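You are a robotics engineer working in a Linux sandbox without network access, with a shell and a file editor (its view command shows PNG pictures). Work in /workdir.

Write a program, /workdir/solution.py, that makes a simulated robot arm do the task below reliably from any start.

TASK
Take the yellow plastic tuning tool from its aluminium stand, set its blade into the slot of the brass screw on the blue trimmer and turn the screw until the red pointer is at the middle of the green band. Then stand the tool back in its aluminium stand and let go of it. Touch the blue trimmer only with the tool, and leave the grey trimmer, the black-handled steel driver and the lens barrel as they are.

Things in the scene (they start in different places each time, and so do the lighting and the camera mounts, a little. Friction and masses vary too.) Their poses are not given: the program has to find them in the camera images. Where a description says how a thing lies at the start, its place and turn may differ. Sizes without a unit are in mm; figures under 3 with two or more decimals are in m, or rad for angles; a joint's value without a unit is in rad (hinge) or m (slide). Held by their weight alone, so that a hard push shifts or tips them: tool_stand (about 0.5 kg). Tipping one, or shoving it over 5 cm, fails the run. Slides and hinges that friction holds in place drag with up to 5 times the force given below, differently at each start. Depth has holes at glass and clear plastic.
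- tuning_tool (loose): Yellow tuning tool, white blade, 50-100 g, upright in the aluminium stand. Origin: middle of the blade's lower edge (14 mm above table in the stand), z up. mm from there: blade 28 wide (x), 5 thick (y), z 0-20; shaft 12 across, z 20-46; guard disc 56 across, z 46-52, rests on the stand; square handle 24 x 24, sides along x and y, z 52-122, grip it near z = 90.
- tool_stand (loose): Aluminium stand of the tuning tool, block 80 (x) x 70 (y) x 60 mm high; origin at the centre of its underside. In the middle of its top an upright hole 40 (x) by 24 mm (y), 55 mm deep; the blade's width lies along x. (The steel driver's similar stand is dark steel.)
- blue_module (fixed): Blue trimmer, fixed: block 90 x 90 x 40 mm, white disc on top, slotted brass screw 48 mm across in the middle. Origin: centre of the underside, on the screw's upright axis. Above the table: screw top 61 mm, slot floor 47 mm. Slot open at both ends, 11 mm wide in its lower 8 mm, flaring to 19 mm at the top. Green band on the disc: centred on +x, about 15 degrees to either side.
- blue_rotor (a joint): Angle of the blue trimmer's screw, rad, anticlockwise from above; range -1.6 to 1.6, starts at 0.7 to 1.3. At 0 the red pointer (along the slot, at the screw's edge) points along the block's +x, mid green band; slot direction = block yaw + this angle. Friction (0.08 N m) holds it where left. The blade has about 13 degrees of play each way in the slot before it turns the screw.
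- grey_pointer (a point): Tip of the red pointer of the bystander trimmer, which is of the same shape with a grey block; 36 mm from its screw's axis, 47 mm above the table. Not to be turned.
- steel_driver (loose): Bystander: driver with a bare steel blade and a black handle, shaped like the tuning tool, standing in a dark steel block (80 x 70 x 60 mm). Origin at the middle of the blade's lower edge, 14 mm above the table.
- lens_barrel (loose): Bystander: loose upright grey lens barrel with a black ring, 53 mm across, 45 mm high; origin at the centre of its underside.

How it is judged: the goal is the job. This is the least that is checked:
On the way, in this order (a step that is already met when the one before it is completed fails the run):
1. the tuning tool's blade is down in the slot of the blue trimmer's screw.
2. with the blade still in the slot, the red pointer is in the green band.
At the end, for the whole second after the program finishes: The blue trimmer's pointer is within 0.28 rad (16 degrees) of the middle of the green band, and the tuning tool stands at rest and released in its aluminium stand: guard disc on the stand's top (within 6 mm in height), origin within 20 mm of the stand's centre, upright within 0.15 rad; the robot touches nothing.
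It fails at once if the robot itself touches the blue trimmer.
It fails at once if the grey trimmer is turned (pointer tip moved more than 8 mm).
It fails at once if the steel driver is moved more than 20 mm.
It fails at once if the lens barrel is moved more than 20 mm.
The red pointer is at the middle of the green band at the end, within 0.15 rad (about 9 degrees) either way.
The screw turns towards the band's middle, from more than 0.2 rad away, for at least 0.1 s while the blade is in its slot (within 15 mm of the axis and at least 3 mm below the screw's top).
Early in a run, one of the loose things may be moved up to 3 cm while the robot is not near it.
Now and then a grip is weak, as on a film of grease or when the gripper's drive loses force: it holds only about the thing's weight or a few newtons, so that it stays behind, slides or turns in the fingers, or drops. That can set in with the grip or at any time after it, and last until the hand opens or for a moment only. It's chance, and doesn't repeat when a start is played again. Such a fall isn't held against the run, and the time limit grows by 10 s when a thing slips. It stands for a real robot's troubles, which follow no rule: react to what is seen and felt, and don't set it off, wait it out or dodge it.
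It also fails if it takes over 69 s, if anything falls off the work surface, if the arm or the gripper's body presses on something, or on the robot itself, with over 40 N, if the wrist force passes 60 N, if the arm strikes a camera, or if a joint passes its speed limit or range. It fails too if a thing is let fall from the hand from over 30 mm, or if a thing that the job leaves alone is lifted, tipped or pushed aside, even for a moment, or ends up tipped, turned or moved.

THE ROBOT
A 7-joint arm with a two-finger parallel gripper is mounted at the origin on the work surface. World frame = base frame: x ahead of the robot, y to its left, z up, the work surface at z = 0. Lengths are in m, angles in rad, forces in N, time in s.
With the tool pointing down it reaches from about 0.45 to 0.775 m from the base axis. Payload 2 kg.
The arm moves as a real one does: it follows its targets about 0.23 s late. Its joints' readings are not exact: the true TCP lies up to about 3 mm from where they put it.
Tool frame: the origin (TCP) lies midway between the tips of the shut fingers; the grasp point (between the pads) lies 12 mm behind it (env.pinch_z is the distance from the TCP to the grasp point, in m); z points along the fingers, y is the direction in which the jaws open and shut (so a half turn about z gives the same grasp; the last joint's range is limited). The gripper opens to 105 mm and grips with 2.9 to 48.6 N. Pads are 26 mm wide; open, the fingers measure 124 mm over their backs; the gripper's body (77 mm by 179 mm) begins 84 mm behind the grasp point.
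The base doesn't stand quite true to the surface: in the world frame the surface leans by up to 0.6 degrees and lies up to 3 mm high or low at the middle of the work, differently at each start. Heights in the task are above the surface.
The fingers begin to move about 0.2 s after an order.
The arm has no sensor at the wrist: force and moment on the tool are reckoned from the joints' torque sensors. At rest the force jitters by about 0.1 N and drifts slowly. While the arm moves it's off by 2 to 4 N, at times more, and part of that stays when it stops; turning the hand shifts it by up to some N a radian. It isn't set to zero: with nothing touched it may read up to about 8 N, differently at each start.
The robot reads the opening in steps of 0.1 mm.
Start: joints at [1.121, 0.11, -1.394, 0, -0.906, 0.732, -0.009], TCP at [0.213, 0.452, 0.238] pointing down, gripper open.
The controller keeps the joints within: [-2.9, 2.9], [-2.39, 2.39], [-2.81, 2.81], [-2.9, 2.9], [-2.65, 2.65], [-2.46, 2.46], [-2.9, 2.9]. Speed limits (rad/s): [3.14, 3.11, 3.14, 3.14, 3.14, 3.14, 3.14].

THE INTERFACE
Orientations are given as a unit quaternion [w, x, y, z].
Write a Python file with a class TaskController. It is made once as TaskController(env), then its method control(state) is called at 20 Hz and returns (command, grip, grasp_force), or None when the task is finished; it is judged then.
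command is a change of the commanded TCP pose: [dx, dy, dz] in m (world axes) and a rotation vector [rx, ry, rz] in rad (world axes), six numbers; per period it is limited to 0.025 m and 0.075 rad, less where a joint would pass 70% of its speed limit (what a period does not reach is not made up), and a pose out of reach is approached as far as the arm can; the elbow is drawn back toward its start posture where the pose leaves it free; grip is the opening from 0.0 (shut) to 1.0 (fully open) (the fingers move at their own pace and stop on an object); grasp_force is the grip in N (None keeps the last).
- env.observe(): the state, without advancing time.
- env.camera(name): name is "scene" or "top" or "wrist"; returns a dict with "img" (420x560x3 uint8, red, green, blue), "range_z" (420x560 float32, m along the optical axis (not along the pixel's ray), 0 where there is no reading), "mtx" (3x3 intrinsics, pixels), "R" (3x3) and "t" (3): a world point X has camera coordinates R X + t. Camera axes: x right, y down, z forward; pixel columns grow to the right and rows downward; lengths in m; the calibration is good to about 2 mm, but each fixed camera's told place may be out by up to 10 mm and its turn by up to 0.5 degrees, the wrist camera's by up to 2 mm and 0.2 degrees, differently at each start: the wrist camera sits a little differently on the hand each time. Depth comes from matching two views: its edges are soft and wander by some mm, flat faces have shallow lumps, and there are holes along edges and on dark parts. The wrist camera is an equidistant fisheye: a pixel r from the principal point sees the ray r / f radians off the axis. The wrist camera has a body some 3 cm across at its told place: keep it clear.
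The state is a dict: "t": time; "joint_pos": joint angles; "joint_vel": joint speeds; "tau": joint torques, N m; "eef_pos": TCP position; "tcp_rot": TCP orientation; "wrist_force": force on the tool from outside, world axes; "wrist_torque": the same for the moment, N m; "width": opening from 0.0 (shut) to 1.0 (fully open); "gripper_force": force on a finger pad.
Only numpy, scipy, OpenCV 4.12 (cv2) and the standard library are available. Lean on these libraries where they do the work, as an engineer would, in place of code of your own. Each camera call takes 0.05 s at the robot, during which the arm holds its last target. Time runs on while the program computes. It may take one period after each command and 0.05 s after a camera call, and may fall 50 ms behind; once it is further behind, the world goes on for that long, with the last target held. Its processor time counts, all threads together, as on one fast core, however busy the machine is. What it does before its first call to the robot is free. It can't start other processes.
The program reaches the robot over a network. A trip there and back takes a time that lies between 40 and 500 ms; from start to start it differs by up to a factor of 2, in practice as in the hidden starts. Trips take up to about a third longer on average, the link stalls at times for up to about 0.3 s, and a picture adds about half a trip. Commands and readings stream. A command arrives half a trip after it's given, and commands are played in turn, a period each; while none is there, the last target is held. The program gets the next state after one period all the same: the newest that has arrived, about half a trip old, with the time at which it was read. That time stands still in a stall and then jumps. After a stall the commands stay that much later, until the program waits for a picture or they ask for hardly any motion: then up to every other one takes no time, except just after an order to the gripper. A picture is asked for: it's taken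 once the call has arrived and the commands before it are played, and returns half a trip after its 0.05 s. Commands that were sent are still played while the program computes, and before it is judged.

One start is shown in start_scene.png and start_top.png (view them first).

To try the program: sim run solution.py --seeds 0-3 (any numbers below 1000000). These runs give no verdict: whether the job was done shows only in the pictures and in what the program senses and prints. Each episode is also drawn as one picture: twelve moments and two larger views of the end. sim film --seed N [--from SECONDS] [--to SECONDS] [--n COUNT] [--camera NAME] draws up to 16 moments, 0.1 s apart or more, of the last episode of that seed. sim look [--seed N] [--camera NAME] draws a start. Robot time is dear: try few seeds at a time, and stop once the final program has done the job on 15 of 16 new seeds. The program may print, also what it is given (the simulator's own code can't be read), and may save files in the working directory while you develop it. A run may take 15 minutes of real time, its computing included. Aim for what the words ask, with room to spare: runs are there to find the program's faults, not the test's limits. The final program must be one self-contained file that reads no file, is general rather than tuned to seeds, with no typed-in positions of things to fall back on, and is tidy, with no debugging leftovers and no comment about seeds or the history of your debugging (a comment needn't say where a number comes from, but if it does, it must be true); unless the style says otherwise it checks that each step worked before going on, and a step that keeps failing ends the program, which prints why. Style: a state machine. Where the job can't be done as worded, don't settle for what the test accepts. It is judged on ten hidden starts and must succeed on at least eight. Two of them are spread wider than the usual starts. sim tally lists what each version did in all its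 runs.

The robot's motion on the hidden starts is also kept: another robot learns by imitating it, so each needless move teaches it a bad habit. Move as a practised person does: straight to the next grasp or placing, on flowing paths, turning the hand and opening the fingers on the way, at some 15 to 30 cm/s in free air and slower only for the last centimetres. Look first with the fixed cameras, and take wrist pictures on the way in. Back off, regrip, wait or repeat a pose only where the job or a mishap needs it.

View /workdir/start_scene.png

View /workdir/start_top.png

```bash
cd /workdir; ls -la; sim --help; which python python3; python3 -c "import cv2, scipy, numpy; print(cv2.__version__, scipy.__version__, numpy.__version__)"; nproc
```

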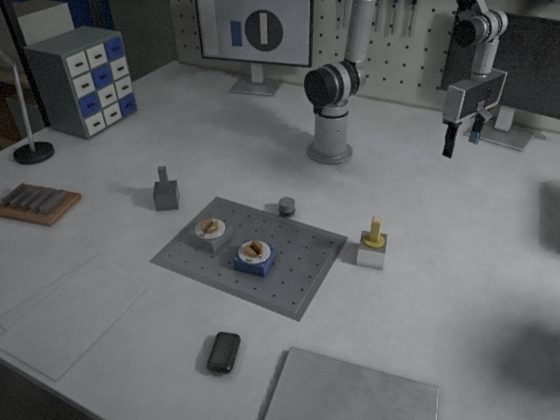

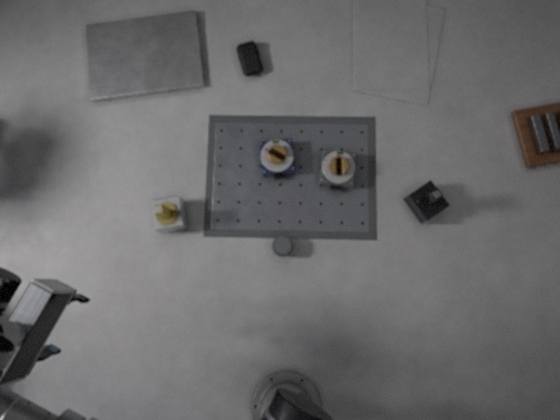

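```text
total 572
drwxr-xr-x  3 agent agent   4096 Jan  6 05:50 .
drwxr-xr-x 23 root  root    4096 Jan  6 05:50 ..
drwxr-xr-x  2 agent agent   4096 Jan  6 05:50 pics
-rw-r--r--  1 agent agent 304941 Jan  1  1970 start_scene.png
-rw-r--r--  1 agent agent 264085 Jan  1  1970 start_top.png
usage: sim [-h] {run,look,film,tally} ...

positional arguments:
  {run,look,film,tally}

options:
  -h, --help            show this help message and exit
/bin/python
/bin/python3
4.12.0 1.16.1 2.3.5
4
```

```bash
cd /workdir; for c in run look film tally; do sim $c --help; done; ls pics; sim tally; python3 -c "import matplotlib; print(matplotlib.__version__)"
```

```bash
cd /workdir; sim look --seed 1 --camera wrist; sim look --seed 2 --camera top; sim look --seed 3; ls pics
```

```text
usage: sim run [-h] [--seeds SEEDS] [--film] program

positional arguments:
  program

options:
  -h, --help     show this help message and exit
  --seeds SEEDS
  --film
usage: sim look [-h] [--seed SEED] [--camera CAMERA]

options:
  -h, --help       show this help message and exit
  --seed SEED
  --camera CAMERA
usage: sim film [-h] [--seed SEED] [--from START] [--to STOP] [--n N]
                [--camera CAMERA]

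options:
  -h, --help       show this help message and exit
  --seed SEED
  --from START
  --to STOP
  --n N
  --camera CAMERA
usage: sim tally [-h] [program]

positional arguments:
  program

options:
  -h, --help  show this help message and exit
no runs yet
Traceback (most recent call last):
  File "<string>", line 1, in <module>
    import matplotlib; print(matplotlib.__version__)
    ^^^^^^^^^^^^^^^^^
ModuleNotFoundError: No module named 'matplotlib'
```

```text
picture: /workdir/pics/look_1.png
picture: /workdir/pics/look_2.png
picture: /workdir/pics/look_3.png
look_1.png
look_2.png
look_3.png
```

View /workdir/pics/look_1.png

View /workdir/pics/look_2.png

View /workdir/pics/look_3.png

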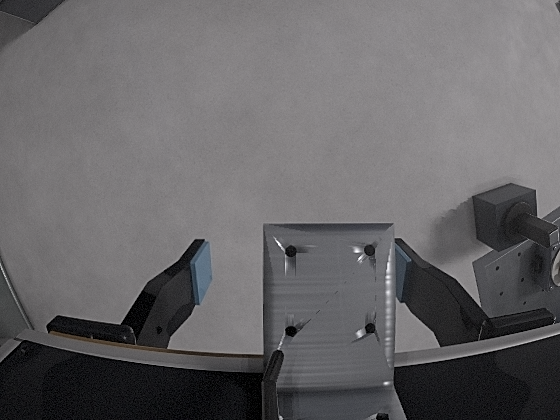

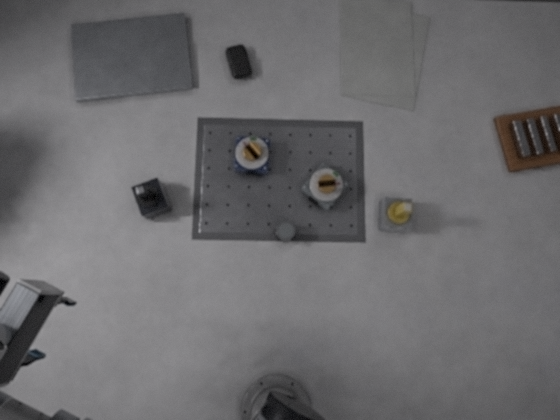

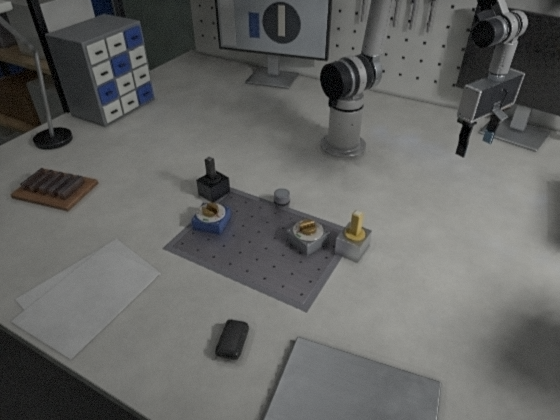

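```bash
mkdir -p /workdir/dev/data; cd /workdir; cat > dev/probe0.py <<'E'
import numpy as np, pickle, time
class TaskController:
    def __init__(s, env):
        s.env=env; s.n=0
        print([a for a in dir(env) if not a.startswith('_')], env.pinch_z)
    def control(s, st):
        print(st)
        d={n:s.env.camera(n) for n in ('top','scene','wrist')}
        d['state']=s.env.observe(); print(d['state']['t'])
        pickle.dump(d,open('/workdir/dev/data/start_%d.pkl'%int(time.time()*1000),'wb'))
        for n in ('top','scene','wrist'): print(n,d[n].keys(),d[n]['mtx'],d[n]['R'],-d[n]['R'].T@d[n]['t'])
        return None
E
sim run dev/probe0.py --seeds 0-3; ls dev/data pics
```

```text
seed 0: ran (1.67 s)
  peaks (forces smoothed over 0.04 s; joint_speed as a share of its limit): {'wrist_N': 0.02, 'joint_speed': 0.0}
  printed:
    ['MotionError', 'camera', 'observe', 'pinch_z'] 0.0115
    {'t': 0.0, 'joint_pos': array([ 1.12109066e+00,  1.10656395e-01, -1.39453663e+00,  7.81841656e-05,
           -9.06102184e-01,  7.31673306e-01, -8.87963300e-03]), 'joint_vel': array([-0.00079911, -0.00028056, -0.00060843, -0.0001408 ,  0.00119279,
            0.00197008, -0.00017786]), 'tau': array([  0.17140065, -32.52057502,  21.18667657,  -0.45783281,
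             0.56533282,   0.92837593,   0.17203026]), 'eef_pos': array([0.2131821 , 0.45198696, 0.23788463]), 'tcp_rot': array([-6.04861043e-04, -5.35405333e-01,  8.44594965e-01, -3.30017238e-04]), 'wrist_force': array([ 1.95412178,  2.32609937, -3.80501321]), 'wrist_torque': array([ 0.51596017, -0.20037644,  0.14137676]), 'gripper_force': 0.0, 'width': 1.0000475375546682}
    0.35
    top dict_keys(['img', 'range_z', 'mtx', 'R', 't']) [[458.90979438   0.         277.67536144]
     [  0.         458.90979438 205.02102572]
     [  0.           0.           1.        ]] [[-0.0101368  -0.99994007 -0.00413654]
     [-0.98267101  0.01072724 -0.18504759]
     [ 0.18508087  0.00218907 -0.98272086]] [2.99173521e-01 6.90121127e-04 1.18533850e+00]
    scene dict_keys(['img', 'range_z', 'mtx', 'R', 't']) [[446.56259841   0.         277.37066257]
     [  0.         446.56259841 212.18909381]
     [  0.           0.           1.        ]] [[-0.50033332  0.86568631  0.01593069]
     [ 0.55048295  0.33225201 -0.76588323]
     [-0.66830763 -0.37442732 -0.6427823 ]] [1.37120738 0.51481803 0.90407898]
    wrist dict_keys(['img', 'range_z', 'mtx', 'R', 't']) [[325.1922621    0.         282.71272875]
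     [  0.         325.1922621  212.80753144]
     [  0.           0.           1.        ]] [[ 9.04725064e-01 -4.25995952e-01  8.27046703e-05]
     [-4.12736911e-01 -8.76517581e-01  2.47719949e-01]
     [-1.05455203e-01 -2.24152582e-01 -9.68831678e-01]] [0.23393879 0.52294877 0.41442717]
seed 1: ran (1.64 s)
  peaks (forces smoothed over 0.04 s; joint_speed as a share of its limit): {'wrist_N': 0.02, 'joint_speed': 0.0}
  printed:
    ['MotionError', 'camera', 'observe', 'pinch_z'] 0.0115
    {'t': 0.0, 'joint_pos': array([ 1.12110785e+00,  1.10663686e-01, -1.39455467e+00,  6.72290017e-05,
           -9.06102936e-01,  7.31713029e-01, -8.90543473e-03]), 'joint_vel': array([-4.92683289e-04,  4.03949962e-05,  7.54681408e-04,  7.40483094e-04,
            5.22331911e-04,  9.50148096e-04,  4.85832492e-04]), 'tau': array([  0.28862958, -20.93646816,  21.58454023,  -0.17808008,
             2.21634274,  -0.38404466,   0.20702075]), 'eef_pos': array([0.21316952, 0.45197019, 0.23787272]), 'tcp_rot': array([-6.29923779e-04, -5.35423166e-01,  8.44583633e-01, -3.52026256e-04]), 'wrist_force': array([-0.04860188, -3.23691113, -1.00867781]), 'wrist_torque': array([-0.01836263, -0.06203101,  0.18167391]), 'gripper_force': 0.0, 'width': 1.0000475375546682}
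    0.325
    top dict_keys(['img', 'range_z', 'mtx', 'R', 't']) [[458.90979438   0.         277.67536144]
     [  0.         458.90979438 205.02102572]
     [  0.           0.           1.        ]] [[-0.01972881 -0.99978389 -0.00655367]
     [-0.98242434  0.02060236 -0.18552077]
     [ 0.1856157   0.00277838 -0.98261849]] [0.28646739 0.02002884 1.20226525]
    scene dict_keys(['img', 'range_z', 'mtx', 'R', 't']) [[446.56259841   0.         277.37066257]
     [  0.         446.56259841 212.18909381]
     [  0.           0.           1.        ]] [[-0.47915925  0.87764851  0.01181131]
     [ 0.54665292  0.30892372 -0.7782909 ]
     [-0.68671464 -0.3664686  -0.62779278]] [1.38262672 0.50006361 0.84888775]
    wrist dict_keys(['img', 'range_z', 'mtx', 'R', 't']) [[325.1922621    0.         282.71272875]
     [  0.         325.1922621  212.80753144]
     [  0.           0.           1.        ]] [[ 9.04726725e-01 -4.25992426e-01  8.01939461e-05]
     [-4.12732562e-01 -8.76518667e-01  2.47723352e-01]
     [-1.05457980e-01 -2.24155036e-01 -9.68830808e-01]] [0.23393339 0.52294894 0.41443075]
seed 2: ran (1.78 s)
  peaks (forces smoothed over 0.04 s; joint_speed as a share of its limit): {'wrist_N': 0.02, 'joint_speed': 0.0}
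  printed:
    ['MotionError', 'camera', 'observe', 'pinch_z'] 0.0115
    {'t': 0.0, 'joint_pos': array([ 1.12112059e+00,  1.10670965e-01, -1.39454855e+00,  7.64215873e-05,
           -9.06111718e-01,  7.31718084e-01, -8.89685342e-03]), 'joint_vel': array([ 0.00039501,  0.00026122,  0.00047788, -0.00052276,  0.00053294,
            0.00030058,  0.00020897]), 'tau': array([-5.98388985e-02, -3.24728390e+01,  1.93067007e+01, -2.87181949e-01,
            1.82805908e+00, -6.31136170e-02,  2.68478226e-02]), 'eef_pos': array([0.21315896, 0.45197175, 0.23787117]), 'tcp_rot': array([-6.38709147e-04, -5.35425179e-01,  8.44582350e-01, -3.52095958e-04]), 'wrist_force': array([-0.15888687, -0.39535901, -3.53664192]), 'wrist_torque': array([-0.12459724, -0.23313813,  0.0301208 ]), 'gripper_force': 0.0, 'width': 1.0000475375546682}
    0.4583
    top dict_keys(['img', 'range_z', 'mtx', 'R', 't']) [[458.90979438   0.         277.67536144]
     [  0.         458.90979438 205.02102572]
     [  0.           0.           1.        ]] [[ 0.01367219 -0.99970819  0.01991476]
     [-0.98118761 -0.01724932 -0.1922845 ]
     [ 0.19257191 -0.01691117 -0.98113713]] [0.28932363 0.02601842 1.20948769]
    scene dict_keys(['img', 'range_z', 'mtx', 'R', 't']) [[446.56259841   0.         277.37066257]
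     [  0.         446.56259841 212.18909381]
     [  0.           0.           1.        ]] [[-0.49667719  0.8678706  -0.01060149]
     [ 0.55838589  0.31016208 -0.7694184 ]
     [-0.66446743 -0.38807229 -0.63865713]] [1.38751736 0.523097   0.88507092]
    wrist dict_keys(['img', 'range_z', 'mtx', 'R', 't']) [[325.1922621    0.         282.71272875]
     [  0.         325.1922621  212.80753144]
     [  0.           0.           1.        ]] [[ 9.04724484e-01 -4.25997185e-01  8.31456466e-05]
     [-4.12738065e-01 -8.76516675e-01  2.47721229e-01]
     [-1.05455668e-01 -2.24153778e-01 -9.68831351e-01]] [0.23393408 0.52294848 0.41442847]
seed 3: ran (1.69 s)
  peaks (forces smoothed over 0.04 s; joint_speed as a share of its limit): {'wrist_N': 0.01, 'joint_speed': 0.0}
  printed:
    ['MotionError', 'camera', 'observe', 'pinch_z'] 0.0115
    {'t': 0.0, 'joint_pos': array([ 1.12110112e+00,  1.10668861e-01, -1.39455970e+00,  7.03934784e-05,
           -9.06079689e-01,  7.31700411e-01, -8.89238827e-03]), 'joint_vel': array([ 0.00051401,  0.00036088,  0.0002096 , -0.00031075, -0.00100856,
           -0.00096661,  0.00060841]), 'tau': array([  0.65011192, -30.20920309,  19.60197871,  -0.25617458,
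             1.07151924,   0.19417724,   0.06161267]), 'eef_pos': array([0.21317641, 0.45197975, 0.23786954]), 'tcp_rot': array([-6.19857117e-04, -5.35414908e-01,  8.44588879e-01, -3.43913224e-04]), 'wrist_force': array([1.40785091, 0.67091559, 1.45297918]), 'wrist_torque': array([-0.00588697, -0.05532924,  0.02438513]), 'gripper_force': 0.0, 'width': 1.0000475375546682}
    0.3667
    top dict_keys(['img', 'range_z', 'mtx', 'R', 't']) [[458.90979438   0.         277.67536144]
     [  0.         458.90979438 205.02102572]
     [  0.           0.           1.        ]] [[ 0.0233406  -0.99970351 -0.00693592]
     [-0.98534166 -0.02183146 -0.16918985]
     [ 0.16898826  0.01078324 -0.98555907]] [0.29202483 0.01438562 1.20604757]
    scene dict_keys(['img', 'range_z', 'mtx', 'R', 't']) [[446.56259841   0.         277.37066257]
     [  0.         446.56259841 212.18909381]
     [  0.           0.           1.        ]] [[-0.49568933  0.86843768 -0.01039617]
     [ 0.56373801  0.31262001 -0.76450519]
     [-0.66067506 -0.38481778 -0.64453374]] [1.38080467 0.51213496 0.88999066]
    wrist dict_keys(['img', 'range_z', 'mtx', 'R', 't']) [[325.1922621    0.         282.71272875]
     [  0.         325.1922621  212.80753144]
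     [  0.           0.           1.        ]] [[ 9.04721467e-01 -4.26003590e-01  8.75870243e-05]
     [-4.12745418e-01 -8.76513606e-01  2.47719838e-01]
     [-1.05452769e-01 -2.24153606e-01 -9.68831706e-01]] [0.23394281 0.52294743 0.4144272 ]
4 run
dev/data:
start_1799214676587.pkl
start_1799214676609.pkl
start_1799214676752.pkl
start_1799214677531.pkl

pics:
look_1.png
look_2.png
look_3.png
```

```bash
cd /workdir; cat > dev/v0.py <<'E'
import pickle,glob,numpy as np,cv2
from scipy.spatial.transform import Rotation as Rot
fs=sorted(glob.glob('dev/data/start_*.pkl'))
rows=[]
for f in fs:
    d=pickle.load(open(f,'rb'))
    st=d['state'];q=st['tcp_rot'];Rt=Rot.from_quat(q,scalar_first=True).as_matrix()
    c=d['wrist'];C=-c['R'].T@c['t']
    print('cam in tool',Rt.T@(C-st['eef_pos']),'\n',np.round(Rt.T@c['R'].T,3))
    row=[]
    for n in('top','scene'):
        c=d[n];K=c['mtx'];z=c['range_z'];v,u=np.mgrid[:420,:560]
        P=np.stack([(u-K[0,2])/K[0,0]*z,(v-K[1,2])/K[1,1]*z,z],-1);W=(P-c['t'])@c['R']
        sl=(slice(90,270),slice(120,470)) if n=='top' else (slice(140,320),slice(100,450))
        h=cv2.applyColorMap(np.clip((W[...,2]+.02)/.17*255,0,255).astype('u1'),cv2.COLORMAP_TURBO);h[z==0]=0
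        row+=[c['img'][sl][...,::-1],h[sl]]
    rows.append(np.hstack(row))
cv2.imwrite('pics/v.png',cv2.resize(np.vstack(rows),None,fx=1.4,fy=1.4,interpolation=cv2.INTER_CUBIC))
c=d['wrist'];z=c['range_z'];h=cv2.applyColorMap(np.clip(z/.5*255,0,255).astype('u1'),cv2.COLORMAP_TURBO);h[z==0]=0
cv2.imwrite('pics/w.png',np.hstack([c['img'][...,::-1],h]))
E
python3 dev/v0.py
```

View /workdir/pics/v.png

View /workdir/pics/w.png

```text
cam in tool [-0.07279871  0.01153037 -0.17666185] 
 [[-0.001  0.969  0.246]
 [-1.    -0.001 -0.   ]
 [-0.    -0.246  0.969]]
cam in tool [-0.07279759  0.01151875 -0.17666735] 
 [[-0.001  0.969  0.246]
 [-1.    -0.001 -0.   ]
 [-0.    -0.246  0.969]]
cam in tool [-0.07279905  0.01151727 -0.17664569] 
 [[-0.001  0.969  0.246]
 [-1.    -0.001 -0.   ]
 [-0.    -0.246  0.969]]
cam in tool [-0.07279903  0.01152804 -0.17667075] 
 [[-0.001  0.969  0.246]
 [-1.    -0.001 -0.   ]
 [-0.    -0.246  0.969]]
```

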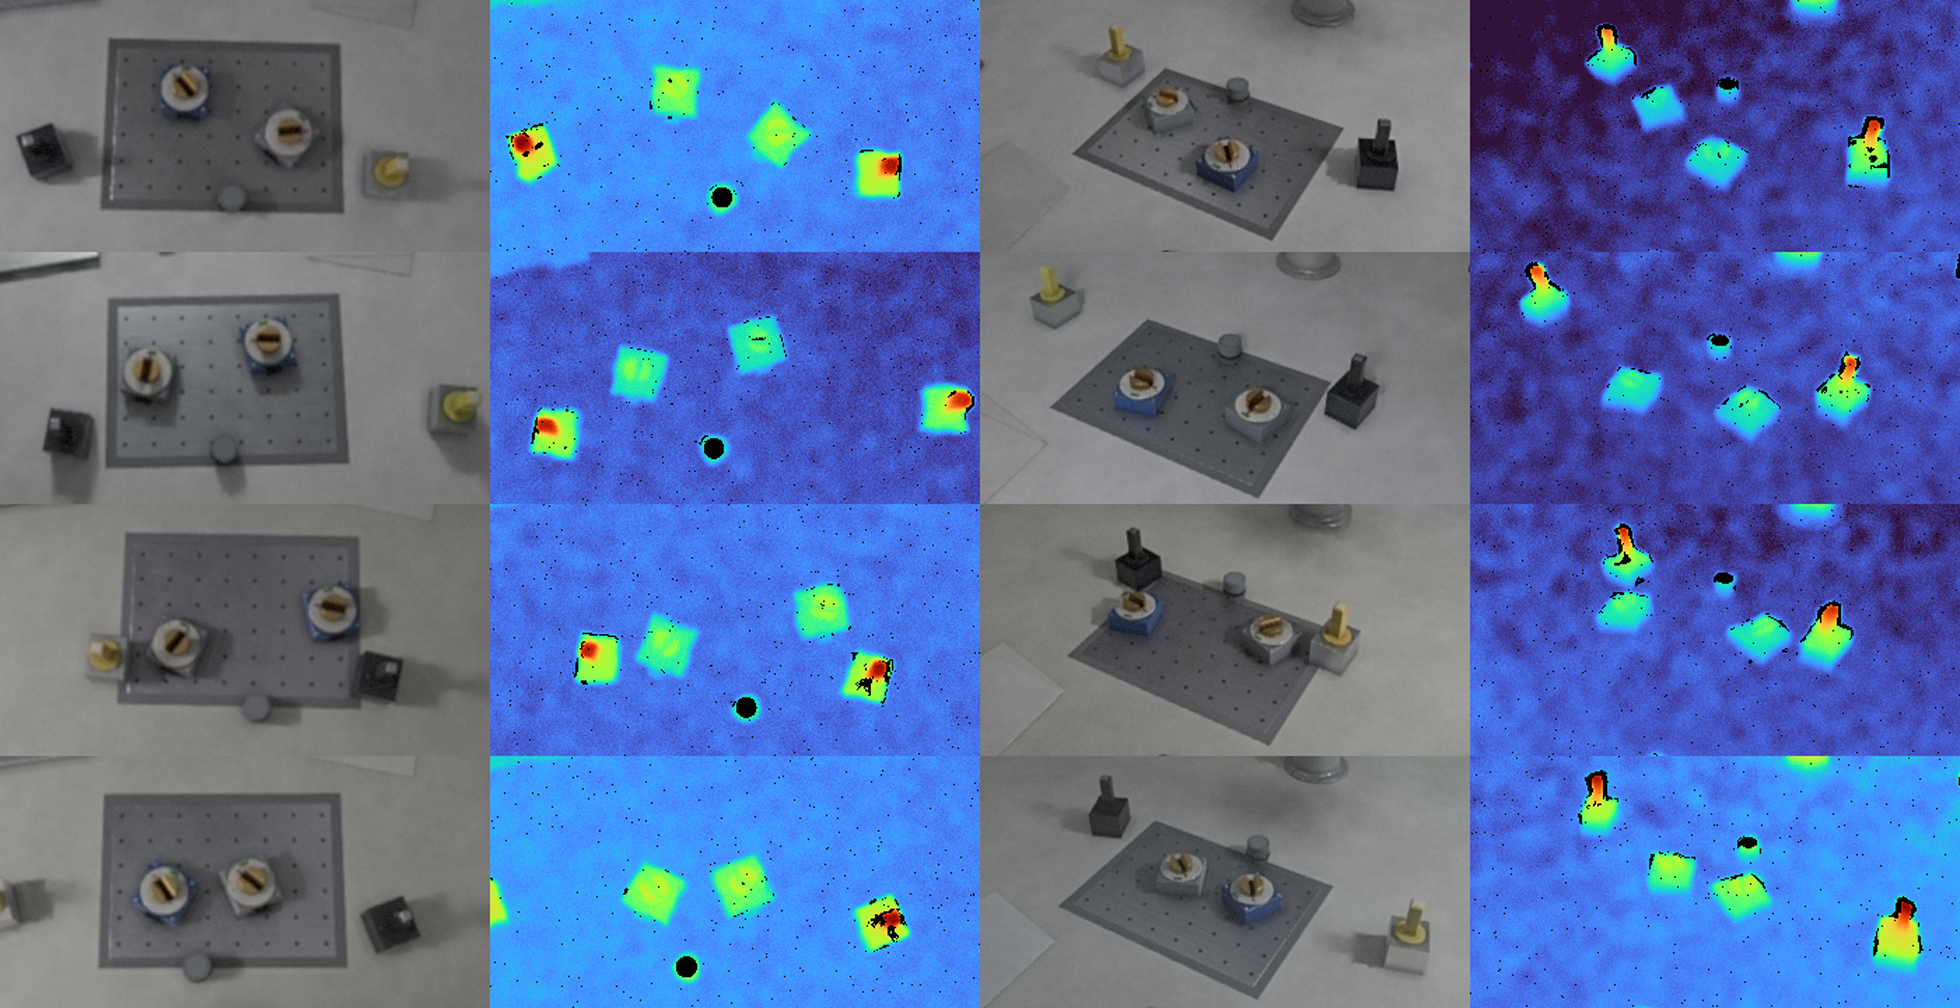

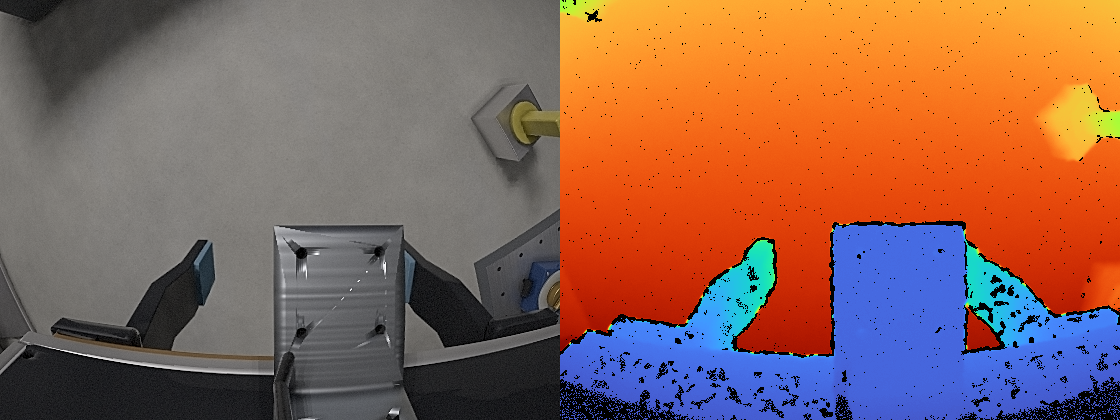

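```bash
cd /workdir; cat > dev/probe1.py <<'E'
import numpy as np, pickle, time, cv2
from scipy.spatial.transform import Rotation as Rot
def cloud(c):
    K=c['mtx'];z=c['range_z'];v,u=np.mgrid[:420,:560]
    P=np.stack([(u-K[0,2])/K[0,0]*z,(v-K[1,2])/K[1,1]*z,z],-1);return (P-c['t'])@c['R']
def down(psi):
    x=-np.array([np.cos(psi),np.sin(psi),0]);z=np.array([0,0,-1.]);return Rot.from_matrix(np.c_[x,np.cross(z,x),z])
class TaskController:
    def __init__(s, env):
        s.env=env; s.g=None; s.log=[]; s.pics=[]; s.grip=1.0
    def snap(s,n,tag):
        c=s.env.camera(n); c['tag']=tag;c['name']=n;c['st']=s.env.observe(); s.pics.append(c); return c
    def move(s,p,R,T):
        p0,R0=s.p.copy(),s.R; rv=(R*R0.inv()).as_rotvec(); n=int(T*20)
        for i in range(1,n+1):
            a=i/n;a=a**3*(10-15*a+6*a*a)
            pn=p0+(p-p0)*a;Rn=Rot.from_rotvec(rv*a)*R0
            d=np.r_[pn-s.p,(Rn*s.R.inv()).as_rotvec()];s.p,s.R=pn,Rn
            yield d
    def wait(s,T):
        for i in range(int(T*20)): yield np.zeros(6)
    def run(s):
        c=s.snap('top','start');s.snap('scene','start');s.snap('wrist','start');W=cloud(c)
        hsv=cv2.cvtColor(c['img'],cv2.COLOR_RGB2HSV);ok=(c['range_z']>0)&(W[...,0]>.35)&(W[...,0]<.8)&(abs(W[...,1])<.45)
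        y=ok&(hsv[...,0]>22)&(hsv[...,0]<35)&(hsv[...,1]>110)&(W[...,2]>.05)
        b=ok&(hsv[...,0]>100)&(hsv[...,0]<125)&(hsv[...,1]>90)&(W[...,2]>.01)
        T=np.median(W[y],0);B=(np.percentile(W[b],3,axis=0)+np.percentile(W[b],97,axis=0))/2;print(T,B,y.sum(),b.sum())
        yield from s.move(np.r_[T[:2]-[.05,0],.19],down(0),2.5)
        s.snap('wrist','tool_moving'); yield from s.wait(1); s.snap('wrist','tool_rest')
        s.grip=.6
        yield from s.move(np.r_[T[:2]-[.03,0],.16],down(0),.6)
        yield from s.wait(.8); s.snap('wrist','tool_near')
        psi=1.0;e=np.array([np.cos(psi),np.sin(psi)])
        yield from s.move(np.r_[T[:2]-[.03,0],.2],down(0),.6)
        yield from s.move(np.r_[B[:2]-.05*e,.18],down(psi),2)
        s.snap('wrist','trim_moving'); yield from s.wait(1); s.snap('wrist','trim_rest')
        yield from s.move(np.r_[B[:2],.125],down(psi),1)
        yield from s.wait(.8); s.snap('wrist','trim_near')
        yield from s.move(np.r_[B[:2],.125],down(0),1.5)
        yield from s.wait(.8); s.snap('wrist','trim_near0')
        yield from s.move(np.r_[B[:2]-[.05,0],.25],Rot.from_rotvec([.6,0,0])*down(0),1.5)
        yield from s.move(np.r_[B[:2]-[.05,0],.25],Rot.from_rotvec([-.5,-.6,0])*down(0),1.5)
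        yield from s.move(np.r_[B[:2]-[.15,0],.25],Rot.from_rotvec([0,.5,0])*down(0),1.5)
        yield from s.wait(.8)
    def control(s, st):
        if s.g is None:
            s.p=st['eef_pos'].copy();s.R=Rot.from_quat(st['tcp_rot'],scalar_first=True);s.g=s.run()
        try: d=next(s.g)
        except StopIteration:
            pickle.dump((s.log,s.pics),open('/workdir/dev/data/p1_%d.pkl'%int(time.time()*1000),'wb'));return None
        s.log.append((st,s.p.copy(),s.R.as_quat(),s.grip))
        return d,s.grip,40
E
sim run dev/probe1.py --seeds 0-2; ls dev/data pics
```

```text
seed 0: ran (20.56 s)
  peaks (forces smoothed over 0.04 s; joint_speed as a share of its limit): {'wrist_N': 0.86, 'joint_speed': 0.61}
  printed:
    [0.53391504 0.40193608 0.09102479] [0.54352152 0.10335265 0.044941  ] 175 29
seed 1: ran (20.48 s)
  peaks (forces smoothed over 0.04 s; joint_speed as a share of its limit): {'wrist_N': 0.72, 'joint_speed': 0.6}
  printed:
    [ 0.49840329 -0.3950449   0.07171525] [ 0.60075393 -0.07840159  0.02454736] 233 76
seed 2: ran (20.92 s)
  peaks (forces smoothed over 0.04 s; joint_speed as a share of its limit): {'wrist_N': 0.81, 'joint_speed': 0.59}
  printed:
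    [ 0.49215396 -0.29073727  0.07881177] [0.61048512 0.07642168 0.0431857 ] 187 21
seed 0 drawn, picture: /workdir/pics/film_7_0.png
seed 1 drawn, picture: /workdir/pics/film_7_1.png
seed 2 drawn, picture: /workdir/pics/film_7_2.png
3 run
dev/data:
p1_1799214762979.pkl
p1_1799214763222.pkl
p1_1799214764806.pkl
start_1799214676587.pkl
start_1799214676609.pkl
start_1799214676752.pkl
start_1799214677531.pkl

pics:
film_7_0.png
film_7_1.png
film_7_2.png
look_1.png
look_2.png
look_3.png
v.png
w.png
```

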